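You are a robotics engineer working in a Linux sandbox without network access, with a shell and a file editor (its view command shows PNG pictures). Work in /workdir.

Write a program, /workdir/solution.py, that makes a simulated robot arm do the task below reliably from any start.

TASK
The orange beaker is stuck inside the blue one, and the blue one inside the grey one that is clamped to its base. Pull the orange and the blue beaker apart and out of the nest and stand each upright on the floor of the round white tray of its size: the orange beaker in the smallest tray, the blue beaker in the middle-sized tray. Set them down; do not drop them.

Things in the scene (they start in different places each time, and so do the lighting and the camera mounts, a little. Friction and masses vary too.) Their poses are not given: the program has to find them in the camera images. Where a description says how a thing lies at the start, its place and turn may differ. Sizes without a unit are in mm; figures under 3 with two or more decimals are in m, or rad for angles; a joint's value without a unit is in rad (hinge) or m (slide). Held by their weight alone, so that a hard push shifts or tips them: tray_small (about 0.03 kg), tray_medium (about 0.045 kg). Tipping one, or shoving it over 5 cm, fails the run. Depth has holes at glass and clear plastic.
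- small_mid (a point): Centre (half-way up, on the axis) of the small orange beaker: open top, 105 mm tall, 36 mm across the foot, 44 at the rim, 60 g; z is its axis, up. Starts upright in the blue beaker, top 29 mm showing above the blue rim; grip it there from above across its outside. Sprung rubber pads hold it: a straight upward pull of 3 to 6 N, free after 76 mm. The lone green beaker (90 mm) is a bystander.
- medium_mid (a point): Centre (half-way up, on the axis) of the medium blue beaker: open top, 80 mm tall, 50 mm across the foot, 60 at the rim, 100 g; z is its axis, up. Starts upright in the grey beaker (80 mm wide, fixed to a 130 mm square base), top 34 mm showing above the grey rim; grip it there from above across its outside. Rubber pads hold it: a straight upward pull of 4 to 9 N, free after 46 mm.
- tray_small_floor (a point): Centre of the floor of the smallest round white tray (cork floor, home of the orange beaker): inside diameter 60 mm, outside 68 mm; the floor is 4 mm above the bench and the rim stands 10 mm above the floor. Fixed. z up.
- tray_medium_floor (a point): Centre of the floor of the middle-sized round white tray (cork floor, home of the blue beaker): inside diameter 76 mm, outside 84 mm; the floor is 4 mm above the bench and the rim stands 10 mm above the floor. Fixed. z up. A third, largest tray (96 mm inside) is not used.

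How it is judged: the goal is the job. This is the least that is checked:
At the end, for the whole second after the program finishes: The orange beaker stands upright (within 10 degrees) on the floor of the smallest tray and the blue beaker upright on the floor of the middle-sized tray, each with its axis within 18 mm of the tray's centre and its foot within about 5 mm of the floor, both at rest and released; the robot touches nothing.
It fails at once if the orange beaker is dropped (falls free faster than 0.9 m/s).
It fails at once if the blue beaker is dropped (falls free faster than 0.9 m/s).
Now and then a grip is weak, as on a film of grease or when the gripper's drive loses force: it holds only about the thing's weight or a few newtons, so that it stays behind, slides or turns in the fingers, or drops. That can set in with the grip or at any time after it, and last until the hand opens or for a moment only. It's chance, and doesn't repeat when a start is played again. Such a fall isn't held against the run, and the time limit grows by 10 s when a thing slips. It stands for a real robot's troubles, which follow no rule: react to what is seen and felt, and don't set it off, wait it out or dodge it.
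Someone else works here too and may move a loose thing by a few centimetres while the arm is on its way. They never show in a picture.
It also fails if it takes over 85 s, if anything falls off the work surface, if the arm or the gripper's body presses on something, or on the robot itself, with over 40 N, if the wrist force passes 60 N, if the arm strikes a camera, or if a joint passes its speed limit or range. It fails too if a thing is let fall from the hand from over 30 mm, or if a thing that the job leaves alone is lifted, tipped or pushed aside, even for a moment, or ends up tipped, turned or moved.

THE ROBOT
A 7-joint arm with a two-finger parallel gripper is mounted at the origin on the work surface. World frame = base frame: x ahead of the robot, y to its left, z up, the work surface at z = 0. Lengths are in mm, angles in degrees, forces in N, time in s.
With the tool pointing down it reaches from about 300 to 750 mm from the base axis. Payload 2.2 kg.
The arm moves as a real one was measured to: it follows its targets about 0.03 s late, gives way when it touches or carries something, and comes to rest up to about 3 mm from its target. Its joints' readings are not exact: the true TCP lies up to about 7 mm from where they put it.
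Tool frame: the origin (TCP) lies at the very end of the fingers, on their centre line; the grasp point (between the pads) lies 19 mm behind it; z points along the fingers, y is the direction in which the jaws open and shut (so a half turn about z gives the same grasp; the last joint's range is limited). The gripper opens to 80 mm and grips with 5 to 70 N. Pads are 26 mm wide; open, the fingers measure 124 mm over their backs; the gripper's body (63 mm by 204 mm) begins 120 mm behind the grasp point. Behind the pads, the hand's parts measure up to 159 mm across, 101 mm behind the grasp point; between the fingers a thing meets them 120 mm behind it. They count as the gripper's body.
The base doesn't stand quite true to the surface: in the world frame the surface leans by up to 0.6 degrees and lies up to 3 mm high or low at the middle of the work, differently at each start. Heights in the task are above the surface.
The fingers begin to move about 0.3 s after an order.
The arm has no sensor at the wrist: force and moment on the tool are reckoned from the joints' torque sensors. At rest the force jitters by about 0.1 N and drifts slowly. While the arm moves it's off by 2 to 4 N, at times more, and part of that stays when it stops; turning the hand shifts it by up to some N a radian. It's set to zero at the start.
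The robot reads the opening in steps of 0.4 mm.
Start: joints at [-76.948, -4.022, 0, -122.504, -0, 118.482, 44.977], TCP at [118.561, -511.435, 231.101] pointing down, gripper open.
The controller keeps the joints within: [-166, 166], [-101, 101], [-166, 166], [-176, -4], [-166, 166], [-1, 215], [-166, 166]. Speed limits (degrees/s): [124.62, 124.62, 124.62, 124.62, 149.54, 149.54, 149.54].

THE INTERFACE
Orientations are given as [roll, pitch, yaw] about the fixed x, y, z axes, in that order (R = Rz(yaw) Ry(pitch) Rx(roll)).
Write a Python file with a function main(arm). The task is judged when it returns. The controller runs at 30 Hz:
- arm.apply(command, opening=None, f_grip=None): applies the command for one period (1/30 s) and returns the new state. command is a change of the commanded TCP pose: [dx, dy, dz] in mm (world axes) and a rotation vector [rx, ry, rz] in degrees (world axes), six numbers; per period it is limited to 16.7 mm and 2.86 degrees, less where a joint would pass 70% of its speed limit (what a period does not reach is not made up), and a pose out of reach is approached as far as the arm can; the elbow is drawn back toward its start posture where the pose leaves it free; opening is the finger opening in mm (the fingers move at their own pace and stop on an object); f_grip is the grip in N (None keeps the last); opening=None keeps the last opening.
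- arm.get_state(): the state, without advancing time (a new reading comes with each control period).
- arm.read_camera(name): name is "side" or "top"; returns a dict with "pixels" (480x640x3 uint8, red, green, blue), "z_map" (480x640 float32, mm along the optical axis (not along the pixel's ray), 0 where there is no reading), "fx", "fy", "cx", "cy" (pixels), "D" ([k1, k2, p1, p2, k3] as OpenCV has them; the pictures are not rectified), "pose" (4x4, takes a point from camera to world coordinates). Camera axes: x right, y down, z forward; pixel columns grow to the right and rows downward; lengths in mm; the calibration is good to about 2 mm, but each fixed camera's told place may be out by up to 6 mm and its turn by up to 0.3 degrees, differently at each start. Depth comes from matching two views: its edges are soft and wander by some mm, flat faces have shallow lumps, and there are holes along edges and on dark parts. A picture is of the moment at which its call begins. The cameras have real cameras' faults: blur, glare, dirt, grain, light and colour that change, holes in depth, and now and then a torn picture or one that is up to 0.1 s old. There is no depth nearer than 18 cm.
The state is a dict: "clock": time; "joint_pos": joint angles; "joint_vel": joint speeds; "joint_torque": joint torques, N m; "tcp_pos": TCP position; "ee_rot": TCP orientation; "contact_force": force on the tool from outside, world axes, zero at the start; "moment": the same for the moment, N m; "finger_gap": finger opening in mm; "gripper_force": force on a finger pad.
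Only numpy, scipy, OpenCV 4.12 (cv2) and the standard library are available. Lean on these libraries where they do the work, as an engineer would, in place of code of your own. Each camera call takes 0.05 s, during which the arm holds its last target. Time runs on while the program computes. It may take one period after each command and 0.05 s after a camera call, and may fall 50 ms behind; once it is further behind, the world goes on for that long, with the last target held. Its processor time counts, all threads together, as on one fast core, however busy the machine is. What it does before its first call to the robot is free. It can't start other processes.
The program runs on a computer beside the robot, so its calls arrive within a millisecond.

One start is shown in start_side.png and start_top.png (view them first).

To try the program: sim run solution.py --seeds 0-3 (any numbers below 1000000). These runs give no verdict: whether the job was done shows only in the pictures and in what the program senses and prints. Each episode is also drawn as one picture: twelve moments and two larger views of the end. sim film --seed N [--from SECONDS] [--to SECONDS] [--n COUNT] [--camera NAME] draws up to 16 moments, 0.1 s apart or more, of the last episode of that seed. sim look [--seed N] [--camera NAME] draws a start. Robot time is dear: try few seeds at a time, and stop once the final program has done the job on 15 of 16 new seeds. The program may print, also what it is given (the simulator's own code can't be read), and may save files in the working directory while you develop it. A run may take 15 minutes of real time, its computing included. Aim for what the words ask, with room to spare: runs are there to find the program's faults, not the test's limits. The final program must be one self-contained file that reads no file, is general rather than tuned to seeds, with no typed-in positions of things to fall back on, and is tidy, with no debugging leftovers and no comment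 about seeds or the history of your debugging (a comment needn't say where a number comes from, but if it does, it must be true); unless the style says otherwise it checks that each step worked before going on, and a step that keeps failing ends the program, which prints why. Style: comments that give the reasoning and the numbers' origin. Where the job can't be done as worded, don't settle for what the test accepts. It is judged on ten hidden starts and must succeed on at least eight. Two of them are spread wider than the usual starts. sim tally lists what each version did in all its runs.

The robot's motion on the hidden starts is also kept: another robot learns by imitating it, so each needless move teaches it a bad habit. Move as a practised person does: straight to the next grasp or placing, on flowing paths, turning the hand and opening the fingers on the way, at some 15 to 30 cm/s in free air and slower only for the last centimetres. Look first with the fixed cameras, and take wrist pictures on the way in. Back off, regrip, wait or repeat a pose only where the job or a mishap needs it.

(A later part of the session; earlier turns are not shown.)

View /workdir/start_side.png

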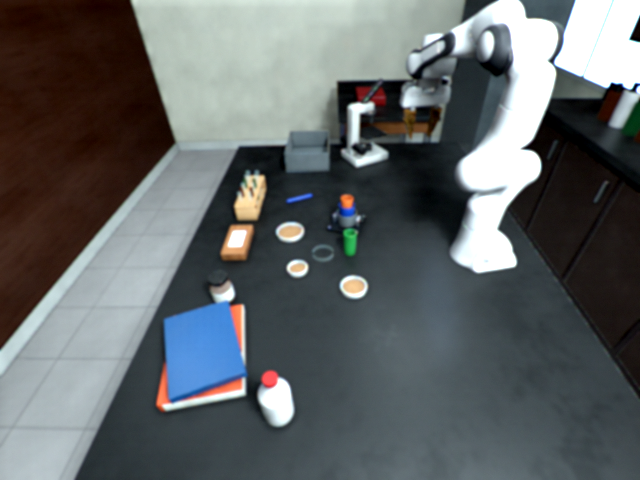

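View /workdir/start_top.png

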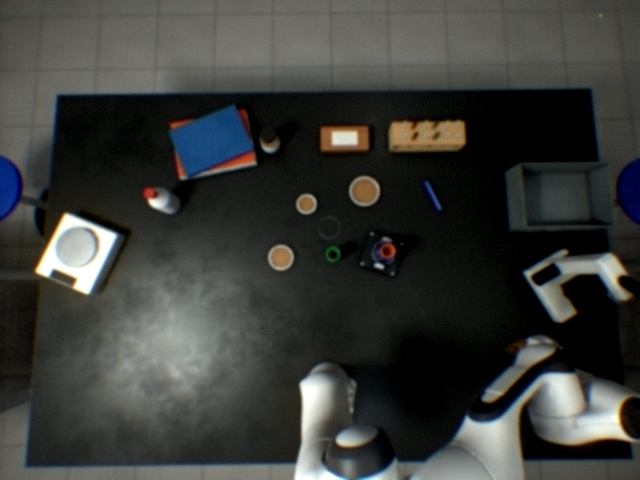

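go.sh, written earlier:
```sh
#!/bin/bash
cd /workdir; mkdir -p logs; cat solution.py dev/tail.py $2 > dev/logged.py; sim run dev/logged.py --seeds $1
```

```bash
cd /workdir && wc -l solution.py && sed -n 1,480p solution.py
```

```bash
cd /workdir && sed -n 481,1000p solution.py
```

```bash
cd /workdir && ls . dev logs old | head -120; cat dev/go.sh dev/tail.py dev/check.py dev/d1.py dev/rep.py dev/ed.py; sim tally
```

```text
1158 solution.py
"""Pull the orange and the blue beaker out of their nest and stand each in its tray.

The cameras' told poses and the arm's readings can together be out by more than the 10 mm that
the open fingers have to spare around the blue beaker. So things are measured against each other:
on the way down to a grasp or a placing, shape models of the fingers, the beaker and the tray are
fitted in the same side picture, where those errors cancel. (The arm hides them from the top
camera then.) Scene positions are in the side camera's idea of the world, the "seen" frame; hand
targets are in the frame of the arm's readings. Units are mm, s, N and, where named, degrees.
"""
from collections import deque, namedtuple
from itertools import product

import cv2
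import numpy as np
from scipy.spatial import ConvexHull
from scipy.spatial.transform import Rotation

UP = np.array([0.0, 0.0, 1.0])
UPRIGHT = np.eye(3)

# A tint is a weighting of red, green and blue in which a thing outshines its surroundings.
ORANGE_TINT, BLUE_TINT = (1, -0.35, -0.65), (-1, 0, 1)
AMBER_TINT, WHITE_TINT = (1, 0, -1), (0.4, 0.4, 0.2)    # fingers and cork; trays

# Sizes from the task. `shows` is the part above the next beaker's rim, `tray` the outer diameter.
Beaker = namedtuple("Beaker", "name height foot rim shows tray tint")
ORANGE = Beaker("orange", 105, 36, 44, 29, 68, ORANGE_TINT)
BLUE = Beaker("blue", 80, 50, 60, 34, 84, BLUE_TINT)
SEAT_HEIGHT = 19    # the nest holds the orange foot this high; fitted in good light, true to 1.5
BLUE_SEAT = (ORANGE.height - ORANGE.shows - BLUE.height) * UP   # from orange foot to blue foot
TRAY_SIZES, TRAY_FLOOR, TRAY_HEIGHT = (68, 84, 104), 4, 14
TALLEST = 170       # the nest stands 125 high; within reach, whatever is higher than this is the arm

WIDE_OPEN = 80
GRIP_FORCE = 35     # about four times the hardest pull (9 N), half of what the gripper can do
GRIP_MARGIN = 10    # fingertips stay this far above the next beaker's rim: twice the height error
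CARRY_MARGIN = 30   # a beaker can slide at most its grip depth (24) before it leaves the fingers
HOVER = 50          # a descent turns vertical this far above the grasp or the tray's floor ...
GATE = 13           # ... and passes this height above the rim below only once it has been aimed

PERIOD = 1 / 30
TRAVEL_SPEED, LIFT_SPEED, CLOSE_SPEED, TOUCH_SPEED = 270, 150, 70, 25
TURN_SPEED = 65     # degrees/s; the controller allows 86

CRASH_FORCE = 25    # well under the 40 and 60 N limits, well over pull (9 N) plus error (4 N)
TOUCH_FORCE = 4.5   # the vertical force wanders by up to 2 N during a slow descent
HARMLESS_TILT = 8   # degrees; a beaker let go at this lean settles (the orange one tips at about 19)
ATTEMPTS = 4
GRIPS = 8           # weak grips can come several in a row, and each adds 10 s to the time allowed

Pose = namedtuple("Pose", "pos rot")
Fit = namedtuple("Fit", "pos rot support")


class Mishap(Exception):
    """A step did not work; looking again and retrying may help."""


class Blocked(Mishap):
    def __str__(self):
        return "a finger came down on something"


class Failure(Exception):
    """The job cannot go on."""


def length(v):
    return np.linalg.norm(v, axis=-1)


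def unit(v):
    return v / length(v)[..., None]


def turn(vector):
    return Rotation.from_rotvec(vector).as_matrix()


def turn_between(a, b):
    return Rotation.from_matrix(b @ a.T).as_rotvec()


def degrees_between(a, b):
    return np.degrees(length(turn_between(a, b)))


def tilt_of(axis):
    return np.degrees(np.arccos(np.clip(axis[2], -1, 1)))


def stand_up(axis):
    """The smallest rotation that makes an axis point up."""
    return Rotation.align_vectors([UP], [axis])[0].as_matrix()


def in_frame(pose, frame):
    return Pose((pose.pos - frame.pos) @ frame.rot, frame.rot.T @ pose.rot)


def ring(radius, z, count=32):
    angle = np.linspace(0, 2 * np.pi, count, endpoint=False)
    return np.c_[radius * np.cos(angle), radius * np.sin(angle), np.full(count, z)]


# ---------------------------------------------------------------- pictures and shape fitting

class View:
    """One picture with its geometry; `shift` moves its camera into the seen frame."""

    _rays = {}

    def __init__(self, name, shot, shift=0.0):
        self.pixels, self.depth = shot["pixels"], shot["z_map"]
        self.rot, self.origin = shot["pose"][:3, :3], shot["pose"][:3, 3] + shift
        self.K = np.array([[shot["fx"], 0, shot["cx"]], [0, shot["fy"], shot["cy"]], [0, 0, 1]])
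        self.D = np.asarray(shot["D"], float)
        if name not in self._rays:
            grid = np.indices(self.depth.shape, np.float32)[::-1].reshape(2, -1).T.copy()
            flat = cv2.undistortPoints(grid[:, None], self.K, self.D).reshape(*self.depth.shape, 2)
            self._rays[name] = np.dstack([flat, np.ones_like(self.depth)])
        self.rays, self._tinted = self._rays[name], {}

    def project(self, points):
        """Column, row and depth of world points."""
        local = (points - self.origin) @ self.rot
        uv = cv2.projectPoints(local, np.zeros(3), np.zeros(3), self.K, self.D)[0]
        return np.c_[uv.reshape(-1, 2), local[:, 2]]

    def cloud(self):
        """The world point of each pixel; holes land on the camera, far from the bench."""
        return cv2.transform(self.rays * self.depth[..., None], np.c_[self.rot, self.origin])

    def tinted(self, tint):
        if tint not in self._tinted:
            self._tinted[tint] = cv2.transform(self.pixels.astype(np.float32), np.float32([tint]))
        return self._tinted[tint]


def sample(image, uv, how=cv2.INTER_LINEAR):
    return cv2.remap(image, uv.astype(np.float32), None, how, borderMode=cv2.BORDER_REPLICATE)


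class Solid:
    """A convex shape. What lies below `low` is hidden; above `high` is a beaker's open mouth."""

    def __init__(self, corners, low=-np.inf, high=np.inf):
        self.corners, self.low, self.high = corners, low, high
        self.faces = ConvexHull(corners).equations

    def outline(self, view, pos, rot):
        """Body points along the silhouette, 1.5 px apart, and its outward normals there."""
        uv = view.project(self.corners @ rot.T + pos)[:, :2]
        loop = cv2.convexHull(uv.astype(np.float32), returnPoints=False).ravel()
        loop = np.r_[loop, loop[0]]
        sides = np.diff(uv[loop], axis=0)
        run = np.r_[0, np.cumsum(length(sides))]
        at = np.arange(0.5, run[-1], 1.5)
        points = np.column_stack([np.interp(at, run, c) for c in self.corners[loop].T])
        normals = unit(sides[np.searchsorted(run, at) - 1]) @ [[0, -1], [1, 0]]
        keep = points[:, 2] >= self.low
        return points[keep], normals[keep]

    def surface(self, view, pos, rot):
        """Body points hit by the pixels' rays, away from the soft edges, and the depth read there."""
        uv = view.project(self.corners @ rot.T + pos)[:, :2]
        hull = cv2.convexHull(np.round(uv).astype(np.int32))
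        mask = cv2.fillConvexPoly(np.zeros(view.depth.shape, np.uint8), hull, 1)
        found = cv2.findNonZero(cv2.polylines(mask, [hull], True, 0, 3))
        if found is None:
            return np.empty((0, 3)), np.empty(0)
        u, v = found.reshape(-1, 2).T
        eye, rays = (view.origin - pos) @ rot, view.rays[v, u] @ view.rot.T @ rot
        gaps = self.faces @ np.r_[eye, 1]
        closing = np.maximum(-rays @ self.faces[gaps > 0, :3].T, 1e-6)
        points = eye + rays * (gaps[gaps > 0] / closing).max(axis=1)[:, None]
        keep = (points[:, 2] >= self.low) & (points[:, 2] <= self.high) & (view.depth[v, u] > 0)
        return points[keep], view.depth[v, u][keep]


# A model maps each tint to the solids whose outlines show in it.

def tray_model(size, sight):
    """The white outside and the cork, for a line of sight.

    The outside alone misleads when the tray is backlit and its near wall dark, the cork alone when
    it is burnt out. The cork shows where the floor and the rim's opening overlap.
    """
    depth, inside = TRAY_HEIGHT - TRAY_FLOOR, size / 2 - 4
    skew = sight * [1, 1, 0] / sight[2] * depth / 2
    arcs = ring(inside, 0) + skew, ring(inside, 0) - skew
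    lens = np.vstack([arcs[0][length(arcs[0] + skew) <= inside], arcs[1][length(arcs[1] - skew) <= inside]])
    lens = lens + (TRAY_FLOOR + depth / 2) * UP
    return {WHITE_TINT: [Solid(np.vstack([ring(size / 2, 0), ring(size / 2, TRAY_HEIGHT)]))],
            AMBER_TINT: [Solid(np.vstack([lens, lens + 0.1 * UP]))]}


def beaker_solid(beaker, nested=False):
    """Origin at the centre of the foot, z toward the rim."""
    corners = np.vstack([ring(beaker.foot / 2, 0), ring(beaker.rim / 2, beaker.height)])
    low = beaker.height - beaker.shows + 4 if nested else -np.inf
    return Solid(corners, low, beaker.height - 2)


def beaker_model(beaker, nested=False):
    return {beaker.tint: [beaker_solid(beaker, nested)]}


def hand_model(gap, front):
    """Two wedges and the gripper's body, in the tool frame; `front` is the sign of x to the camera.

    The fingers' width, root and top follow from the stated sizes; tip, knee and the lower part of
    the rounded body were fitted to pictures. Against touches of the bench, in light from dim to
    glaring, the tips' height then reads true to about 4 mm. The body hides the rear top corners.
    """
    fingers = [Solid(np.array([(13 * x, side * (gap / 2 + y), z)
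                               for x, top in ((front, -120), (-front, -105))
                               for y, z in ((0, 0), (5, 0), (39.5, -80), (39.5, top), (0, top))]))
               for side in (-1, 1)]
    body = np.array([(x, y, z) for x in (-21, 21) for y in (-100, 100) for z in (-141.5, -200)])
    return {AMBER_TINT: [*fingers, Solid(body, low=-180)]}


def outline_of(solids, view, pos, rot):
    return [np.vstack(part) for part in zip(*(s.outline(view, pos, rot) for s in solids))]


def tint_fall(image, at, normals):
    return sample(image, at - normals) - sample(image, at + normals)


def depth_zones(view, at, depth):
    """Which pixels read about a silhouette's depth, and which read something that hides it.

    A shape's own front is at most about 40 mm nearer than its silhouette.
    """
    read = sample(view.depth, at, cv2.INTER_NEAREST)
    hidden = (read > 0) & (read < depth - 45)
    return (read > 0) & (read < depth + 30), hidden


def best_shift(view, model, pos, rot, reach, flat):
    """The move across the line of sight, up to `reach`, that lays the outline on most edges."""
    mm_per_px = (pos - view.origin) @ view.rot[:, 2] / view.K[0, 0]
    n = int(reach / mm_per_px) + 1
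    shifts, total = np.mgrid[-n:n + 1, -n:n + 1].reshape(2, -1).T, 0
    for tint, solids in model.items():
        points, normals = outline_of(solids, view, pos, rot)
        uvz = view.project(points @ rot.T + pos)
        at = uvz[:, :2] + shifts[:, None]
        # tanh keeps a few strong edges from outvoting a whole faint outline.
        score = np.tanh(tint_fall(view.tinted(tint), at, normals) / 40)
        inside, hidden = depth_zones(view, at - 1.5 * normals, uvz[:, 2] - reach * flat)
        if not flat:
            score += 1.0 * inside - depth_zones(view, at + 1.5 * normals, uvz[:, 2])[0]
        total += (score * ~hidden).sum(axis=1)
    return view.rot[:, :2] @ shifts[total.argmax()] * mm_per_px


def with_turn(arms, by_shift):
    """Extend derivatives by a body's shift with those by its turn, for points at these arms."""
    return np.c_[by_shift, np.cross(arms, by_shift)]


def find_edges(view, tint, uvz, normals, span):
    """Look `span` px each side of an outline for its edge in colour (row 0) and in depth (row 1).

    Colour is sharper, but fails in shadow and glare, where depth still works. Returns how far out
    each edge lies, the trust in it (0 to 1) and which points are hidden.
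    """
    steps = np.arange(-span, span + 0.1, 0.25)
    at = uvz[:, :2] + steps[:, None, None] * normals
    fall = tint_fall(view.tinted(tint), at, normals)
    near, hidden = depth_zones(view, at, uvz[:, 2])
    hidden = hidden[len(steps) // 2 - 6]
    peaks = np.array([fall.argmax(axis=0), np.cumsum(near - 0.5, axis=0).argmax(axis=0)])
    strength = fall.max(axis=0)
    # Below 6 grey levels is grain; an edge far fainter than the rest belongs to something else.
    trust = np.array([np.minimum(1, strength / 25) * (strength > max(6, np.percentile(strength, 80) / 4)),
                      near[0] & ~near[-1]])
    return steps[peaks], trust * (peaks > 0) * (peaks < len(steps) - 1) * ~hidden, hidden


def fit(views, model, pos, rot=UPRIGHT, slack=15, tilt=0, reach=0, flat=False):
    """Refine a pose by Gauss-Newton on colour edges, depth edges and the depth of the surface.

    `slack` (mm) and `tilt` (degrees), in all or per axis, say how far off the guess may be, and
    `reach` how far to search in the first view beforehand. A `flat` thing lies on the bench and is
    too low to show in depth. Glare fattens a thing and depth holes thin it: two more unknowns a view.
    The support is the share of the unhidden outline that lies on edges.
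    """
    channels = list(product(views, model))
    guess = pos = np.array(pos, float)
    spread = np.r_[slack * np.array([1, 1, not flat]), np.radians(tilt) * np.ones(3),
                   [0.7] * 2 * len(channels)]
    prior = 1 / np.maximum(spread, 1e-4)
    if reach:
        shift = best_shift(views[0], model, pos, rot, reach, flat)
        sight = pos - views[0].origin
        pos = pos + (shift - sight * shift[2] / sight[2] if spread[2] == 0 else shift)
    spin, fat = np.zeros(3), np.zeros(2 * len(channels))
    for span in (3.5, 2.5, 2, 2):
        turned = turn(spin) @ rot
        rows, errors = [np.diag(prior)], [prior * np.r_[guess - pos, -spin, -fat]]
        matched = visible = 0
        for i, (view, tint) in enumerate(channels):
            points, normals = outline_of(model[tint], view, pos, turned)
            if len(points) < 8:
                continue
            arms = points @ turned.T
            uvz = view.project(arms + pos)
            moves = [(view.project(arms + pos + e) - uvz)[:, :2] for e in np.eye(3)]
            outward = with_turn(arms, np.sum(normals * moves, axis=2).T)
            found, trust, hidden = find_edges(view, tint, uvz, normals, span)
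            found -= fat[2 * i:2 * i + 2, None]
            trust[1] *= not flat
            for kind, noise in enumerate((0.7, 1.0)):       # px
                weight = trust[kind] / noise / np.hypot(1, found[kind] / (0.3 * span))
                rows.append(weight[:, None] * np.c_[outward, np.eye(len(fat))[[2 * i + kind] * len(arms)]])
                errors.append(weight * found[kind])
            matched += ((trust > 0) * np.exp(-found ** 2)).max(axis=0).sum()
            visible += np.sum(~hidden)
            if flat:
                continue
            parts = zip(*(s.surface(view, pos, turned) for s in model[tint]))
            points, read = (np.concatenate(part) for part in parts)
            arms, axis = points @ turned.T, np.tile(view.rot[:, 2], (len(read), 1))
            error = read - (arms + pos - view.origin) @ view.rot[:, 2]
            near = abs(error) < 30
            if near.sum() > 10:
                # Depth noise is about 3 mm, but neighbours share it, so each counts as 8 mm.
                weight = near / 8 / (1 + ((error - np.median(error[near])) / 6) ** 2)
                rows.append(weight[:, None] * np.pad(with_turn(arms, axis), [(0, 0), (0, len(fat))]))
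                errors.append(weight * error)
        step = np.linalg.lstsq(np.vstack(rows), np.concatenate(errors), rcond=None)[0]
        pos, spin, fat = pos + step[:3], spin + step[3:6], fat + step[6:]
    # A stump of outline under 20 points long proves nothing, however well it matches.
    return Fit(pos, turn(spin) @ rot, matched / max(visible, 20))


# ---------------------------------------------------------------- the scene

class Bench:
    """The work surface as one camera sees it: a plane fitted to the depth within reach."""

    def __init__(self, view):
        p = view.cloud()[::3, ::3].reshape(-1, 3)
        p = p[(abs(p[:, 0] - 500) < 250) & (abs(p[:, 1]) < 450) & (abs(p[:, 2]) < 30)]
        if len(p) < 100:
            raise Mishap("no depth on the bench")
        terms, keep = np.c_[p[:, :2], np.ones(len(p))], slice(None)
        for band in (12, 8, 6, 6):
            self.plane = np.linalg.lstsq(terms[keep], p[keep, 2], rcond=None)[0]
            keep = abs(terms @ self.plane - p[:, 2]) < band

    def level(self, p):
        return p[..., 0] * self.plane[0] + p[..., 1] * self.plane[1] + self.plane[2]

    def under(self, p):
        return np.array([p[0], p[1], self.level(p)])

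    def height(self, p):
        return p[..., 2] - self.level(p)


def fit_tray(view, size, pos, reach=0):
    return fit([view], tray_model(size, pos - view.origin), pos, slack=60, reach=reach, flat=True)


def find_trays(view, bench):
    """Trays by size: a white ring round cork on dark, matched in a plan view of the work area."""
    cell = 3
    xy = np.mgrid[150:900:cell, -600:600:cell].transpose(1, 2, 0).astype(float)
    rims = np.dstack([xy, bench.level(xy) + TRAY_HEIGHT])
    plan = sample(view.pixels, view.project(rims.reshape(-1, 3))[:, :2].reshape(xy.shape))
    trays = {}
    for size in TRAY_SIZES:
        n = (size // 2 + 12) // cell
        radius = cell * np.hypot(*np.mgrid[-n:n + 1, -n:n + 1])[..., None]
        pattern = np.select([radius < size / 2 - 5, radius < size / 2 + 1],
                            [(200, 150, 100), (255, 255, 255)], 50).astype(np.uint8)
        match = cv2.matchTemplate(plan, cv2.GaussianBlur(pattern, (0, 0), 1), cv2.TM_CCOEFF_NORMED)
        _, likeness, _, (col, row) = cv2.minMaxLoc(match)
        found = fit_tray(view, size, bench.under(xy[row + n, col + n]))
        if likeness > 0.7 and found.support > 0.7:
            trays[size] = found.pos
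    return trays


def in_hand_space(points, hand):
    """Which points lie in the box round the open fingers, with 10 mm to spare sideways."""
    local = (points - hand.pos) @ hand.rot
    return (abs(local[..., 0]) < 23) & (abs(local[..., 1]) < 90) & (local[..., 2] < 3)


class Scene:
    """What is known of the trays, the beakers and the things in the way."""

    CELL, CORNER, CELLS = 10, np.array([-200, -800]), (120, 160)

    def __init__(self, top_shot, side_shot, hand):
        top, side = View("top", top_shot), View("side", side_shot)
        self.bench, self.eye = Bench(side), side.origin
        from_top = find_trays(top, Bench(top))
        if ORANGE.tray not in from_top or BLUE.tray not in from_top:
            raise Mishap("the small and the middle-sized tray were not both found")

        # The trays show sharply in both cameras, so they tie the top one to the seen frame.
        from_side = {size: fit_tray(side, size, self.bench.under(pos), reach=25)
                     for size, pos in from_top.items()}
        shifts = [f.pos - from_top[size] for size, f in from_side.items() if f.support > 0.7]
        if not shifts:
            raise Mishap("the side camera shows no tray")
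        self.top_shift = np.median(shifts, axis=0)
        self.trays = {size: self.bench.under(pos + self.top_shift) for size, pos in from_top.items()}

        views = [side, View("top", top_shot, self.top_shift)]
        self.nest = self.find_nest(views)
        self.seats = {ORANGE: self.nest, BLUE: self.nest + BLUE_SEAT}
        self.beakers = {beaker: Pose(seat, UPRIGHT) for beaker, seat in self.seats.items()}
        self.skyline = np.zeros(self.CELLS, np.float32)
        self.note_obstacles(views, hand)
        self.note_tall_things(views, hand)

    def raised(self, view, ceiling):
        """The pixels' world points, and which belong to things between bench and `ceiling`."""
        points, box = view.cloud(), np.ones((3, 3), np.uint8)
        height, valid = self.bench.height(points), view.depth > 0
        # Soft edges leave pixels floating between a near and a far surface.
        nearest = cv2.erode(np.where(valid, view.depth, np.float32(1e4)), box)
        floating = (cv2.dilate(view.depth, box) - view.depth > 25) & (view.depth - nearest > 25)
        arm = cv2.dilate(((height > ceiling) & valid).astype(np.uint8), box, iterations=3)
        # 22 mm is clear of the trays (14) with the depth's noise on top.
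        return points, (height > 22) & valid & ~floating & (arm == 0)

    @staticmethod
    def patches(points, mask):
        """The points of each connected patch of a mask that lies about within the arm's reach."""
        count, labels, stats, _ = cv2.connectedComponentsWithStats(mask.astype(np.uint8))
        found = [points[labels == i] for i in range(1, count) if stats[i, cv2.CC_STAT_AREA] >= 30]
        return [p for p in found if 230 < length(np.median(p[:, :2], axis=0)) < 800]

    def find_nest(self, views):
        """The foot of the orange beaker: the tall orange thing that best fits the nested pair."""
        for order in (views, views[::-1]):
            points, mask = self.raised(order[0], TALLEST)
            mask &= self.bench.height(points) > ORANGE.height - 20
            mask &= order[0].tinted(ORANGE.tint) > 8 + 0.2 * order[0].pixels[..., 0]
            best, best_score = None, 0.9
            for patch in self.patches(points, mask):
                seat = self.bench.under(np.median(patch, axis=0)) + SEAT_HEIGHT * UP
                orange = fit(order, beaker_model(ORANGE, nested=True), seat,
                             slack=(20, 20, 0), reach=20)
                blue = fit(order, beaker_model(BLUE, nested=True),
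                           orange.pos + BLUE_SEAT, slack=1)
                score = orange.support + blue.support
                if score > best_score:
                    best, best_score = orange.pos, score
            if best is not None:
                return best
        raise Mishap("the nested beakers were not found")

    def outer_rim(self, beaker):
        return self.seats[beaker][2] + beaker.height - beaker.shows

    def is_nested(self, beaker, foot):
        return length(foot[:2] - self.nest[:2]) < 25 and foot[2] < self.outer_rim(beaker)

    @staticmethod
    def fit_standing(views, beaker, foot):
        return fit(views, beaker_model(beaker), foot, slack=(15, 15, 0), reach=12)

    def search_nest(self, views, beaker, hand):
        """The beaker's pose if the pads still hold it, at whatever height it was left."""
        points, mask = self.raised(views[0], TALLEST + 45)
        p = points[mask]
        p = p[(length(p[:, :2] - self.nest[:2]) < beaker.rim / 2 + 3) & ~in_hand_space(p, hand)]
        p = p[p[:, 2] > self.outer_rim(beaker) + 10]
        if len(p) < 25:
            return None
```

```text
        foot = np.r_[self.nest[:2], np.percentile(p[:, 2], 95) + 4 - beaker.height]
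        found = fit(views, beaker_model(beaker, nested=True), foot, slack=(3, 3, 15))
        if found.support > 0.5 and self.is_nested(beaker, found.pos):
            return Pose(found.pos, UPRIGHT)
        return None

    def fit_patch(self, views, beaker, patch):
        """The beaker pose that best explains a patch of points, tried from many directions."""
        model, solid = beaker_model(beaker), beaker_solid(beaker)

        def score(found):
            local = (patch - found.pos) @ found.rot
            outside = (local @ solid.faces[:, :3].T + solid.faces[:, 3]).max(axis=1)
            lowest = self.bench.height(solid.corners @ found.rot.T + found.pos).min()
            return found.support * np.mean(outside < 8) * (lowest > -10)

        # The patch is the near wall; the axis lies most of a radius behind it.
        middle = np.median(patch, axis=0)
        middle = middle + 0.3 * beaker.rim * unit(middle - views[0].origin)
        longest = np.linalg.eigh(np.cov(patch.T))[1][:, -1]
        best = max((fit(views, model, middle - axis * beaker.height / 2,
                        stand_up(axis).T, slack=30, tilt=30, reach=15)
                    for axis in (UP, longest, -longest, *ring(1, 0, 8))), key=score)
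        # Its two ends look much alike, so the winner is weighed against its reverse. And a beaker
        # seldom rests just off upright, on its rim or just off the bench: those lose a close call.
        axis = best.rot[:, 2]
        under = self.bench.under(best.pos + beaker.height / 2 * axis)
        if abs(axis[2]) > 0.9:
            resting = [self.fit_standing(views, beaker, under + TRAY_FLOOR * UP)]
        else:
            taper = (beaker.rim - beaker.foot) / 2 / beaker.height
            resting = [fit(views, model,
                           under - way * beaker.height / 2 + beaker.foot / 2 * UP,
                           stand_up(unit(way + taper * UP)).T, slack=(20, 20, 2), tilt=(0, 0, 20))
                       for way in np.outer((1, -1), unit(axis * [1, 1, 0]))]
        reverse = fit(views, model, best.pos + beaker.height * axis, stand_up(-axis).T,
                      slack=30, tilt=30)
        best, resting = max(best, reverse, key=score), max(resting, key=score)
        best = resting if score(resting) > 0.85 * score(best) else best
        return best, score(best)

    def search(self, views, beaker, hand):
        """Where a lost beaker is, be it in the nest, standing, lying or leaning; None if unseen.

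        Outside the nest it is the thing that rises above the known skyline, whatever the light.
        """
        nested = self.search_nest(views, beaker, hand)
        if nested:
            return nested
        known = cv2.dilate(self.skyline_without(beaker), np.ones((3, 3), np.uint8))
        for order in (views, views[::-1]):
            points, mask = self.raised(order[0], TALLEST)
            p = points[mask]
            mask[mask] = (self.bench.height(p) > known[self.cells(p)] + 12) & ~in_hand_space(p, hand)
            largest = sorted(self.patches(points, mask), key=len)[-3:]
            found, score = max((self.fit_patch(order, beaker, patch) for patch in largest),
                               key=lambda pair: pair[1], default=(None, 0))
            if score > 0.45:
                return Pose(found.pos, found.rot)
        return None

    def track_tray(self, views, size):
        """Follow a tray that someone may have moved by a few centimetres."""
        old = self.trays[size]
        found = max((fit_tray(view, size, old, reach=55) for view in views), key=lambda f: f.support)
        if found.support > 0.45 and length(found.pos - old) < 70:
            self.trays[size] = self.bench.under(found.pos)
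        return self.trays[size]

    def floor(self, beaker):
        return self.trays[beaker.tray] + TRAY_FLOOR * UP

    def is_home(self, beaker, pose):
        """Upright in its tray. The wall keeps it within 13 mm; 3 more are for the measuring."""
        return length(pose.pos - self.floor(beaker)) < 16 and tilt_of(pose.rot[:, 2]) < 8

    def shows_home(self, views, beaker):
        self.track_tray(views, beaker.tray)
        found = self.fit_standing(views, beaker, self.floor(beaker))
        return found.support > 0.45 and self.is_home(beaker, found)

    def cells(self, points):
        index = ((points[..., :2] - self.CORNER) // self.CELL).astype(int)
        return tuple(np.moveaxis(np.clip(index, 0, np.subtract(self.CELLS, 1)), -1, 0))

    def note_obstacles(self, views, hand):
        """Raise the skyline, a map of heights, to whatever the depth shows besides the robot."""
        for view in views:
            points, mask = self.raised(view, TALLEST)
            p = points[mask]
            p = p[length(p[:, :2] - hand.pos[:2]) > 110]
            np.maximum.at(self.skyline, self.cells(p), self.bench.height(p))

    def note_tall_things(self, views, hand):
        """Add tall apparatus, which a leaning wrist could meet. It can be told from the arm only at
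        the start, when all of the arm lies within 170 mm of the line from base to hand."""
        for view in views:
            points, mask = self.raised(view, np.inf)
            p = points[mask & (self.bench.height(points) > TALLEST - 30)]
            along = np.clip(p[:, :2] @ hand.pos[:2] / length(hand.pos[:2]) ** 2, 0, 1)
            p = p[(length(p[:, :2] - along[:, None] * hand.pos[:2]) > 170) & (p[:, 2] < 600)]
            np.maximum.at(self.skyline, self.cells(p), self.bench.height(p))

    def skyline_without(self, beaker):
        skyline, (foot, rot) = self.skyline.copy(), self.beakers[beaker]
        left = self.outer_rim(beaker) - self.bench.level(foot) if self.is_nested(beaker, foot) else 0
        for z in np.linspace(0, beaker.height, 6):
            centre = tuple(int(i) for i in self.cells(foot + z * rot[:, 2])[::-1])
            near = cv2.circle(np.zeros(self.CELLS, np.uint8), centre, beaker.rim // 20 + 2, 1, -1) > 0
            skyline[near] = np.minimum(skyline[near], left)
        return skyline

    def add(self, beaker, pose):
        """Record where a beaker now is and put it on the skyline."""
        self.beakers[beaker] = pose
        p = beaker_solid(beaker).corners @ pose.rot.T + pose.pos
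        np.maximum.at(self.skyline, self.cells(p), self.bench.height(p).max())

    def intrusion(self, points, spare, ignore=None):
        """How deep each set of points dips into the skyline widened by `spare` cells."""
        skyline = self.skyline_without(ignore) if ignore else self.skyline
        widened = cv2.dilate(skyline, np.ones((2 * spare + 1,) * 2, np.uint8))
        return (widened[self.cells(points)] - self.bench.height(points)).max(axis=-1)


# ---------------------------------------------------------------- the arm

# Modified DH parameters (a, d, twist) of the Franka Panda. With the TCP 312.3 mm along the last
# axis and turned by -45 degrees they give the task's start pose from its start joints.
LINKS = ((0, 333, 0), (0, 0, -90), (0, 316, 90), (82.5, 0, 90), (-82.5, 384, -90), (0, 0, 90),
         (88, 0, 90))
TOOL = Pose(312.3 * UP, turn(np.radians(-45) * UP))
# The stated ranges, but joint 4 stops short of the stretched elbow (-27) and joint 6 of folding the
# hand onto the forearm. Plans keep the first allowance from them if they can, else the second.
JOINT_LOW = np.array([-166, -101, -166, -176, -166, 30, -166])
JOINT_HIGH = np.array([166, 101, 166, -30, 166, 215, 166])
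JOINT_ALLOWANCES = (12, 3)
# Half the stated limits: beyond 70% the controller drops part of a command.
JOINT_SPEED = 0.5 * np.radians([124.62] * 4 + [149.54] * 3)


def kinematics(joints):
    """The TCP pose and its Jacobian, in metres and radians so that its rows weigh alike."""
    pos, rot, origins, axes = np.zeros(3), UPRIGHT, [], []
    for (a, d, twist), angle in zip(LINKS, joints):
        c, s = np.cos(angle), np.sin(angle)
        ct, st = np.cos(np.radians(twist)), np.sin(np.radians(twist))
        pos = pos + rot @ [a, -d * st, d * ct]
        rot = rot @ [[c, -s, 0], [s * ct, c * ct, -st], [s * st, c * st, ct]]
        origins.append(pos)
        axes.append(rot[:, 2])
    tcp = Pose(pos + rot @ TOOL.pos, rot @ TOOL.rot)
    return tcp, np.vstack([np.cross(axes, tcp.pos - origins).T / 1000, np.transpose(axes)])


def hand_probes(gap):
    """Tool-frame points on the fingers' backs, the gripper's body and the wrist, for clearances."""
    fingers = [(x, side * (gap / 2 + y), z) for x in (-13, 0, 13) for side in (-1, 1)
               for y, z in ((0, 0), *zip(np.linspace(5, 40, 9), np.linspace(0, -80, 9)))]
    body = [(x, y, -139) for x in (-32, 32) for y in range(-102, 103, 34)]
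    return np.vstack([fingers, body, ring(55, -220, 8), ring(90, -310, 8)])


class Hand:
    """Streams smooth motion to the controller and watches the force and the grip meanwhile.

    A lead pose runs along straight legs at constant speed; the command is its weighted mean over
    the last half second. That rounds every corner, bounds the acceleration and lets the legs be
    replaced at any moment.
    """

    WINDOW = np.hanning(17)[1:-1]

    def __init__(self, arm):
        self.arm, self.state = arm, arm.get_state()
        self.opening, self.held_gap = WIDE_OPEN, None
        self.reaching = False       # open fingers on their way to a grasp should touch nothing
        self.forces = deque(maxlen=10)
        self.legs = deque()
        self.command = self.pose
        self.freeze()

    @property
    def pose(self):
        rot = Rotation.from_euler("xyz", self.state["ee_rot"], degrees=True).as_matrix()
        return Pose(np.array(self.state["tcp_pos"]), rot)

    @property
    def gap(self):
        return self.state["finger_gap"]

    @property
    def joints(self):
        return np.radians(self.state["joint_pos"])

    @property
    def lead(self):
        return self.trail[-1]

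    def freeze(self):
        """Stop dead at the present command."""
        self.legs.clear()
        self.trail = deque([self.command] * len(self.WINDOW), maxlen=len(self.WINDOW))

    @staticmethod
    def rehearse(poses, joints, allowance):
        """The joints along a row of poses, or None if the arm cannot follow it."""
        track = []
        for pos, rot in poses:
            for i in range(12):
                tcp, jacobian = kinematics(joints)
                error = np.r_[(pos - tcp.pos) / 1000, turn_between(tcp.rot, rot)]
                if length(error) < 1e-3:
                    break
                inverse = jacobian.T @ np.linalg.inv(jacobian @ jacobian.T + 1e-4 * np.eye(6))
                # Like the controller, draw the free elbow (joint 3) slowly back to its start at 0.
                pull = -0.1 * joints * (np.arange(7) == 2) * (i == 0)
                joints = joints + pull + inverse @ (error - jacobian @ pull)
            else:
                return None
            if np.min([np.degrees(joints) - JOINT_LOW, JOINT_HIGH - np.degrees(joints)]) < allowance:
                return None
            track.append(joints)
        return np.array(track)

    def follow(self, poses, speeds, track=None):
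        """Replace the legs ahead. A rehearsed track slows those that would rush a joint."""
        poses = [self.lead, *poses]
        shifts = np.diff([p.pos for p in poses], axis=0)
        turns = np.array([turn_between(a.rot, b.rot) for a, b in zip(poses, poses[1:])])
        spans = np.maximum(length(shifts) / speeds, np.degrees(length(turns)) / TURN_SPEED)
        if track is not None:
            spans[1:] = np.maximum(spans[1:], (abs(np.diff(track, axis=0)) / JOINT_SPEED).max(axis=1))
        times = np.r_[0, np.cumsum(spans + 1e-6)]
        self.legs.clear()
        for along in np.interp(np.arange(PERIOD, times[-1] + PERIOD, PERIOD), times, range(len(poses))):
            i = min(int(along), len(shifts) - 1)
            self.legs.append(Pose(poses[i].pos + (along - i) * shifts[i],
                                  turn((along - i) * turns[i]) @ poses[i].rot))

    def rise_to(self, z):
        """Drop the legs ahead and head straight up, if still lower than z."""
        pos, rot = self.lead
        self.follow([Pose(np.r_[pos[:2], max(z, pos[2])], rot)], LIFT_SPEED)

    def step(self, periods=1):
        """One command, covering this many periods of the path."""
        for _ in range(periods):
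            self.trail.append(self.legs.popleft() if self.legs else self.lead)
        positions, rots = zip(*self.trail)
        goal = Pose(np.average(positions, axis=0, weights=self.WINDOW),
                    Rotation.from_matrix(rots).mean(self.WINDOW).as_matrix())
        change = np.r_[goal.pos - self.command.pos, np.degrees(turn_between(self.command.rot, goal.rot))]
        self.state = self.arm.apply(change, opening=self.opening, f_grip=GRIP_FORCE)
        self.command = goal
        self.forces.append(self.state["contact_force"][2])
        if length(np.asarray(self.state["contact_force"])) > CRASH_FORCE:
            # Give up the push; the hand itself is already stopped by whatever it has met.
            self.trail.extend([self.pose] * len(self.WINDOW))
            self.legs.clear()
            raise Mishap("the hand met an unexpected force")
        # The pads read exactly 0 in free air, so they feel a touch long before the joints do.
        if self.reaching and self.state["gripper_force"] > 0.3:
            self.freeze()
            raise Blocked
        # A slide down the taper changes the gap by under 2 mm; more means nothing is left to hold.
        if self.held_gap and self.gap < self.held_gap - 6:
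            self.held_gap = None
            raise Mishap("the beaker slipped out of the fingers")

    def wait(self, seconds):
        for _ in range(round(seconds / PERIOD)):
            self.step()

    def run(self, until_left=0):
        while len(self.legs) > until_left:
            self.step()

    def settle(self):
        self.run()
        self.wait(len(self.WINDOW) * PERIOD)

    def descend(self, until_z):
        """Go on until the command is down to a height; True if it met something first."""
        while self.command.pos[2] > until_z and (self.legs or self.command.pos[2] > self.lead.pos[2] + 0.1):
            self.step()
            if self.forces[-1] > np.median(self.forces) + TOUCH_FORCE:
                # The arm gives about 1 mm for 2 N: ease off to where it actually is.
                self.freeze()
                self.follow([Pose(np.r_[self.command.pos[:2], self.pose.pos[2]], self.command.rot)],
                            CLOSE_SPEED)
                return True
        return False


# ---------------------------------------------------------------- the job

class Job:
    def __init__(self, arm):
        self.arm, self.hand = arm, Hand(arm)
        self.scene = self.survey()
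        # Seen minus read hand position. Until the fingers have been sighted, the best guess is
        # that the truth lies half-way between the two cameras.
        self.offset = self.scene.top_shift / 2
        self.held = None            # the carried beaker's pose in the tool frame
        self.blocked = []           # grasps at which a finger met something
        self.exit_z = -np.inf       # the hand must rise to here before it may move sideways

    def survey(self):
        for _ in range(ATTEMPTS):
            try:
                return Scene(self.arm.read_camera("top"), self.arm.read_camera("side"), self.hand.pose)
            except Mishap as mishap:
                why = mishap
        raise Failure(why)

    def side_view(self):
        return View("side", self.arm.read_camera("side"))

    def both_views(self):
        return [self.side_view(), View("top", self.arm.read_camera("top"), self.scene.top_shift)]

    def seen_hand(self):
        pos, rot = self.hand.pose
        return Pose(pos + self.offset, rot)

    # ---- planning

    def placed(self, probes, poses):
        return np.array([probes @ rot.T + pos + self.offset for pos, rot in poses])

    def squint(self, pose):
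        """Degrees by which the jaws miss lying across the side camera's line of sight."""
        sight = unit((pose.pos - self.scene.eye)[:2])
        return np.degrees(np.arcsin(min(1, abs(sight @ pose.rot[:2, 1]))))

    def rank(self, poses, start_rot, ignore=None, dislike=0):
        """Hand poses, best first: clear of neighbours, then in view, then with little turning."""
        probes = self.placed(hand_probes(WIDE_OPEN), poses)
        hits, grazes = (np.maximum(0, self.scene.intrusion(probes, spare, ignore)) for spare in (0, 1))
        costs = 200 * hits + 50 * grazes + dislike
        costs += [3 * max(0, self.squint(p) - 12) + degrees_between(start_rot, p.rot) for p in poses]
        return [poses[i] for i in np.argsort(costs)]

    def route(self, start, goal, probes, margin):
        """Poses from start to goal on the shortest arc that clears the skyline by `margin`."""
        share = np.linspace(0, 1, 21)
        line = start.pos + share[:, None] * (goal.pos - start.pos)
        # Bow outward where the straight line would pass inside the arm's reach (300 mm).
        lack = max(0, min(330, *length(line[[0, -1], :2])) - length(line[:, :2]).min())
        line[:, :2] += 4 * lack * (share * (1 - share))[:, None] * unit(line[10, :2])
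        rots = turn(share[:, None] * turn_between(start.rot, goal.rot)) @ start.rot
        dips = self.scene.intrusion(self.placed(probes, zip(line, rots)), spare=2)
        needed = line[:, 2] + np.maximum(0, dips + margin)
        # The arc is the upper hull of the heights needed: the highest of all their chords.
        for i, j in zip(*np.triu_indices(len(share), 1)):
            line[i:j + 1, 2] = np.maximum(line[i:j + 1, 2], np.linspace(needed[i], needed[j], j - i + 1))
        return [Pose(pos, rot) for pos, rot in zip(line, rots)]

    def plan(self, start, joints, goal, hover, probes, margin, allowance):
        """Legs and joint track to `hover` above a goal, or None if the goal is out of reach."""
        above = Pose(goal.pos + hover * UP, goal.rot)
        poses = [*self.route(start, above, probes, margin), above]
        track = self.hand.rehearse([*poses, goal], joints, allowance)
        return None if track is None else (poses, track)

    def departure(self):
        pos, rot = self.hand.lead
        return Pose(np.r_[pos[:2], max(pos[2], self.exit_z)], rot)

    def set_off(self, poses, track):
        speeds = np.r_[LIFT_SPEED, np.full(len(poses) - 2, TRAVEL_SPEED), LIFT_SPEED]
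        self.hand.follow(poses, speeds, track[:-1])

    def grasps(self, beaker):
        """Hand poses, best first, that grip the beaker where it now is."""
        foot, rot = self.scene.beakers[beaker]
        axis, now = rot[:, 2], self.hand.lead.rot
        tilt = tilt_of(axis)
        if tilt < 20:
            pos = foot + axis * (beaker.height - beaker.shows + GRIP_MARGIN) - self.offset
            down = stand_up(-now[:, 2]) @ now
            poses = [Pose(pos, turn(np.radians(yaw) * UP) @ down) for yaw in range(-180, 180, 10)]
            return self.rank(poses, now, beaker)
        if tilt > 130:
            raise Failure(f"the {beaker.name} beaker has landed upside down")
        # A fallen beaker is best gripped a little above its middle, with the hand leaning toward the
        # rim by half the tilt; leaning as far the other way then stands it up. The pads' low
        # corners go 8 mm past the axis, which leaves 10 mm or more above the bench.
        across, poses, dislike = unit(np.cross(UP, axis)), [], []
        for part, place, side in product((0.5, 0.35, 0.65, 0.2, 0.05), (0.6, 0.8, 0.4), (1, -1)):
            lean, jaw = np.radians(part * tilt), side * across
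            along = turn(lean * across) @ -UP
            pos = foot + place * beaker.height * axis + (13 * np.sin(lean) - 8) * UP - self.offset
            poses.append(Pose(pos, np.column_stack([np.cross(jaw, along), jaw, along])))
            dislike.append(300 * abs(part - 0.5) + 100 * abs(place - 0.6))
        return self.rank(poses, now, beaker, np.array(dislike))

    def placing(self, beaker, held, rot):
        """The hand pose, turned as `rot`, that puts the held beaker's foot on its tray's centre."""
        return Pose(self.scene.floor(beaker) - self.offset - rot @ held.pos, rot)

    def plan_carry(self, beaker, held, start, joints, hover=HOVER, margin=CARRY_MARGIN,
                   allowances=JOINT_ALLOWANCES):
        """The best placing that can be reached from `start`, with its plan; None if there is none."""
        axis = start.rot @ held.rot[:, 2]
        level = stand_up(axis) @ start.rot if tilt_of(axis) > HARMLESS_TILT else start.rot
        goals = [self.placing(beaker, held, turn(np.radians(yaw) * UP) @ level)
                 for yaw in range(-180, 180, 10)]
        load = np.vstack([ring(beaker.rim / 2, z, 8) for z in (0, beaker.height / 2, beaker.height)])
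        probes = np.vstack([hand_probes(beaker.rim), load @ held.rot.T + held.pos])
        for allowance, goal in product(allowances, self.rank(goals, start.rot)):
            found = self.plan(start, joints, goal, hover, probes, margin, allowance)
            if found:
                return goal, found
        return None

    def plan_grasp(self, beaker):
        """The best grasp that can be reached and from which the tray can be reached too."""
        foot, rot = self.scene.beakers[beaker]
        goals = [goal for goal in self.grasps(beaker)
                 if not any(length(goal.pos - bad.pos) < 10 and degrees_between(goal.rot, bad.rot) < 8
                            for bad in self.blocked)]
        for allowance, goal in product(JOINT_ALLOWANCES, goals):
            found = self.plan(self.departure(), self.hand.joints, goal, HOVER + 8,
                              hand_probes(WIDE_OPEN), GATE, allowance)
            if not found:
                continue
            (poses, track), held = found, in_frame(Pose(foot - self.offset, rot), goal)
            if tilt_of(rot[:, 2]) < 20 or self.plan_carry(beaker, held, poses[-1], track[-2],
                                                          allowances=[allowance]):
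                return goal, found
        raise Failure(f"the {beaker.name} beaker is out of reach")

    # ---- aiming

    def sight(self, goal, gate, measure):
        """Sink toward `gate` above the goal, measuring side pictures until two in a row agree.

        Agreement weeds out torn and late pictures; failing that, the median of seven serves.
        The pictures start once the corner into the descent is rounded.
        """
        hand = self.hand
        hand.run()
        hand.follow([Pose(goal.pos + gate * UP, goal.rot)], 0.8 * CLOSE_SPEED)
        hand.wait(8 * PERIOD)
        results = []
        for _ in range(7):
            # The arm holds still during a picture; a double step each side keeps it flowing.
            hand.step(2)
            results.append(np.array(measure(self.side_view())))
            if len(results) > 1 and length(results[-1] - results[-2]).max() < 5:
                return np.mean(results[-2:], axis=0)
            hand.step(2)
        return np.median(results, axis=0)

    def aim(self, goal, gate, *beyond):
        """Get over the goal by the gate's height, then go straight down through `beyond`."""
        z = max(goal.pos[2] + gate - 4, self.hand.lead.pos[2] - 6)
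        poses = [Pose(np.r_[goal.pos[:2], z], goal.rot)]
        poses += [Pose(goal.pos + height * UP, goal.rot) for height, _ in beyond]
        self.hand.follow(poses, np.array([CLOSE_SPEED, *(speed for _, speed in beyond)]))

    def measure_offset(self, view):
        pos, rot = self.hand.pose
        front = np.copysign(1, (view.origin - pos) @ rot[:, 0])
        found = fit([view], hand_model(self.hand.gap, front), pos + self.offset, rot,
                    reach=20)
        return found.pos - pos if found.support > 0.45 else self.offset

    def measure_grasp(self, view, beaker):
        """The hand's offset and the beaker's foot; what is hidden keeps its last value."""
        foot, rot = self.scene.beakers[beaker]
        if self.scene.is_nested(beaker, foot):
            found = fit([view], beaker_model(beaker, nested=True), foot, slack=(2, 2, 1))
        else:
            # A loose beaker is most likely where it was, but may have rolled or been moved.
            found = max((fit([view], beaker_model(beaker), foot, rot, slack=20, reach=reach)
                         for reach in (0, 35)), key=lambda f: f.support)
        return self.measure_offset(view), found.pos if found.support > 0.55 else foot

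    def measure_placing(self, view, beaker):
        """The hand's offset, and the beaker's foot and rim in the tool frame, for it may have slid
        or turned. The tray is followed too, and returned so that it must also hold still."""
        offset, held, (pos, rot) = self.measure_offset(view), self.held, self.hand.pose
        model, turned = beaker_model(beaker), rot @ held.rot
        found = fit([view], model, pos + offset + rot @ held.pos, turned, tilt=15, reach=20)
        # Soft depth fakes up to 8 degrees of lean toward the camera, which looks along y.
        if abs(turn_between(turned, found.rot)[0]) < np.radians(8):
            found = fit([view], model, found.pos, turned, tilt=(1, 15, 0))
        if found.support > 0.45:
            held = in_frame(found, Pose(pos + offset, rot))
        return (offset, held.pos, held.pos + beaker.height * held.rot[:, 2],
                self.scene.track_tray([view], beaker.tray))

    # ---- the steps

    def pick(self, beaker):
        goal, plan = self.plan_grasp(beaker)
        self.set_off(*plan)
        try:
            goal = self.reach(beaker, goal)
        except Blocked:
            self.blocked.append(goal)
            raise
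        # With 17 mm left the tips are past the rim, and the rest takes about as long as the
        # fingers need to start (0.3 s): that is the moment to order them shut.
        self.hand.opening = beaker.foot - 15
        self.hand.descend(goal.pos[2] + 0.5)
        self.grip(beaker)

    def reach(self, beaker, goal):
        """Correct the grasp by sight and come down to 17 mm above it; returns the corrected grasp."""
        hand, scene = self.hand, self.scene
        foot, rot = scene.beakers[beaker]
        top = (beaker_solid(beaker).corners @ rot.T + foot)[:, 2].max()
        gate = top - self.offset[2] - goal.pos[2] + GATE
        self.exit_z = goal.pos[2] + gate + GATE
        hand.reaching = True
        offset, seen = self.sight(goal, gate, lambda view: self.measure_grasp(view, beaker))
```

```text
.:
data
dev
logs
old
pics
solution.py
start_side.png
start_top.png

dev:
check.py
crop.py
crop2.py
d1.py
d2.py
drop.py
dz.py
ed.py
ex.py
go.sh
grab.py
logged.py
pc.py
percep.py
rec.py
rep.py
show.py
t1.py
t10.py
t2.py
t3.py
t4.py
t5.py
t6.py
t7.py
t8.py
t9.py
tail.py
touch.py
tr.py
v.py
v1.py

logs:
r_1799226385164439472.p0
r_1799226385164439472.p1
r_1799226385164439472.p2
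r_1799226385164439472.p3
r_1799226385164439472.pkl
r_1799226437109531126.p0
r_1799226437109531126.p1
r_1799226437109531126.pkl
r_1799226486453057790.p0
r_1799226486453057790.p1
r_1799226486453057790.pkl
r_1799226490693883983.p0
r_1799226490693883983.p1
r_1799226490693883983.pkl

old:
r_1799225511819830908.p0
r_1799225511819830908.pkl
r_1799225513794312990.p0
r_1799225513794312990.pkl
r_1799225514180085366.p0
r_1799225514180085366.pkl
r_1799225542349395445.p0
r_1799225542349395445.p1
r_1799225542349395445.pkl
r_1799225555971528598.p0
r_1799225555971528598.p1
r_1799225555971528598.pkl
r_1799225562566982575.p0
r_1799225562566982575.p1
r_1799225562566982575.pkl
r_1799226005389858057.p0
r_1799226005389858057.p1
r_1799226005389858057.pkl
r_1799226150110301129.p0
r_1799226150110301129.p1
r_1799226150110301129.pkl
r_1799226151440236890.p0
r_1799226151440236890.p1
r_1799226151440236890.pkl
r_1799226173820026537.p0
r_1799226173820026537.p1
r_1799226173820026537.p2
r_1799226173820026537.pkl
r_1799226202957192438.p0
r_1799226202957192438.pkl
r_1799226226154266890.p0
r_1799226226154266890.p1
r_1799226226154266890.pkl
r_1799226230217098076.p0
r_1799226230217098076.p1
r_1799226230217098076.pkl
#!/bin/bash
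cd /workdir; mkdir -p logs; cat solution.py dev/tail.py $2 > dev/logged.py; sim run dev/logged.py --seeds $1

# ---- dev logging
import pickle as _pk, time as _tm
_LOG=dict(steps=[],pics=[],fits=[],ev=[])
_fit=fit; _main=main; _A=[None]
def fit(views,tint,shapes,pos,*a,**k):
    r=_fit(views,tint,shapes,pos,*a,**k)
    _LOG['fits'].append((len(_LOG['pics']),_A[0].get_state()['clock'],tint,len(views),np.array(pos),tuple(r),shapes[0].corners if len(shapes)==1 else np.vstack([s.corners for s in shapes])))
    return r
def _trace(cls,name):
    f=getattr(cls,name)
    def g(self,*a,**k):
        t=_A[0].get_state()['clock'];_LOG['ev'].append((t,name,'in',None))
        r=f(self,*a,**k)
        info=None
        if name=='sight': info=r
        if name=='set_down': info=(self.hand.pose.pos-a[1].pos,r)
        if name=='grip': info=(self.hand.gap,self.hand.state['gripper_force'],self.hand.state['contact_force'],self.offset)
        if name=='search': info=None if r is None else (r.pos,r.rot[:,2])
        _LOG['ev'].append((_A[0].get_state()['clock'],name,'out',info));return r
    setattr(cls,name,g)
for _n in('pick','sight','grip','carry','set_down','release','recover'):_trace(Job,_n)
_trace(Scene,'search')
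class _Arm:
    def __init__(s,a): s.a=a
    def get_state(s): return s.a.get_state()
    def apply(s,c,opening=None,f_grip=None):
        c,opening,f_grip=_inject(s.a.get_state(),c,opening,f_grip)
        r=s.a.apply(c,opening=opening,f_grip=f_grip);_LOG['steps'].append((np.array(c),opening,r));return r
    def read_camera(s,n):
        st=s.a.get_state();r=s.a.read_camera(n);_LOG['pics'].append((n,st,r));return r
def _inject(st,c,o,f): return c,o,f
def main(arm):
    _A[0]=arm
    try:_main(_Arm(arm))
    finally:
        name='logs/r_%d'%_tm.time_ns();pics=_LOG.pop('pics')
        _pk.dump(_LOG,open(name+'.pkl','wb'))
        for i in range(0,len(pics),24):_pk.dump(pics[i:i+24],open(name+'.p%d'%(i//24),'wb'))
        print(name,'end',arm.get_state()['clock'])

_run=Job.run
def _run2(self):
    _run(self)
    t=self.hand.state['clock'];h=self.hand;pos,rot=h.lead
    sw=turn(np.radians((-75-np.degrees(np.arctan2(pos[1],pos[0])))*.8)*UP)
    if pos[1]<-100: sw=turn(np.radians(-30)*UP)
    h.follow([Pose(np.r_[pos[:2],200],rot),Pose(np.r_[unit((sw@pos)[:2])*450,230],sw@rot)],np.array([250,400]));h.settle()
    v=self.both_views()[1];o=[]
    for b in (ORANGE,BLUE):
        tr=_fit([v],TRAY_TINT,tray_shape(b.tray),self.scene.trays[b.tray],flat=True,reach=10)
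        f=_fit([v],b.tint,beaker_shape(b),self.scene.floor(b),slack=(15,15,0),reach=15)
        o.append('%s off %s (%.2f %.2f)'%(b.name,(f.pos-tr.pos)[:2].round(1),tr.support,f.support))
    print('t=%.1f'%t,*o)
Job.run=_run2

# test only: let go once, part-way through a carry
_D=dict(n=0,t=None,done=False,last=None)
def _inject(st,c,o,f):
    want=DROP_WHICH
    if not _D['done'] and o==want and np.hypot(c[0],c[1])>DROP_SPEED and st['gripper_force']>20:
        _D['done']=True;_D['t']=st['clock'];print('letting go at',st['clock'])
    if _D['t'] and st['clock']<_D['t']+.2: o=st['finger_gap']+8
    return c,o,f
DROP_WHICH=21;DROP_SPEED=1.5
import pickle,sys,glob,numpy as np
np.set_printoptions(precision=1,suppress=True,linewidth=200)
def load(n):
    L=pickle.load(open(n+'.pkl','rb'));L['pics']=sum((pickle.load(open(f,'rb')) for f in sorted(glob.glob(n+'.p[0-9]'))),[]);return L
NM={(1,-1,0):'orange',(1,-.35,-.65):'orange',(-1,0,1):'blue',(1,0,-1):'fingers',(.4,.4,.2):'tray'}
if __name__=='__main__':
  for n in sys.argv[1:]:
    L=pickle.load(open(n+'.pkl','rb'));print(n)
    out=[(t,'%s %s %s'%(a,b,'' if i is None else str(i).replace('\n',''))) for t,a,b,i in L['ev'] if i is not None or b=='in' and a in('pick','carry','recover','release')]
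    out+=[(t-.001,'     #%d %s x%d %s moved %s tilt %s sup %.2f'%(k-1,NM[ti],nv,r[0],r[0]-p,np.degrees(r[1][:2,2]),r[2])) for k,t,ti,nv,p,r,_ in L['fits'] if t>.2 and (nv==1 or r[2]>.6 or 1)]
    for t,s in sorted(out,key=lambda x:x[0]):print('%.2f'%t,s)
def edit(*pairs):
    s=open('/workdir/solution.py').read()
    for a,b in pairs:
        assert s.count(a)==1,(s.count(a),a)
        s=s.replace(a,b)
    open('/workdir/solution.py','w').write(s)
version 1, dev/grab.py: 4 runs, on seeds 0-3; peak wrist force 0 N, highest fall 0 mm, largest shift of a thing to be left alone 0 mm
version 2, dev/ex.py: 1 runs, on seeds 0; peak wrist force 42 N, highest fall 0 mm, largest shift of a thing to be left alone 0 mm
version 3, dev/ex.py: 1 runs, on seeds 3; peak wrist force 11 N, highest fall 0 mm, largest shift of a thing to be left alone 0 mm
version 4, dev/touch.py: 5 runs, on seeds 0-2,5-6; peak wrist force 8 N, highest fall 0 mm, largest shift of a thing to be left alone 0 mm
version 5, dev/logged.py: 2 runs, on seeds 0-1; peak wrist force 8 N, highest fall 0 mm, largest shift of a thing to be left alone 0 mm
version 6, dev/logged.py: 6 runs, on seeds 1-6; peak wrist force 8 N, highest fall 0 mm, largest shift of a thing to be left alone 0 mm
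version 7, dev/logged.py: 1 runs, on seeds 5; peak wrist force 9 N, highest fall 106 mm, largest shift of a thing to be left alone 0 mm
version 8, dev/logged.py: 3 runs, on seeds 6-8; peak wrist force 15 N, highest fall 72 mm, largest shift of a thing to be left alone 45 mm
version 9, dev/logged.py: 3 runs, on seeds 9-11; peak wrist force 11 N, highest fall 92 mm, largest shift of a thing to be left alone 0 mm
version 10, dev/logged.py: 3 runs, on seeds 6,12-13; peak wrist force 28 N, highest fall 70 mm, largest shift of a thing to be left alone 63 mm
version 11, dev/logged.py: 1 runs, on seeds 10; peak wrist force 8 N, highest fall 87 mm, largest shift of a thing to be left alone 0 mm
The program as it stands hasn't run.
```

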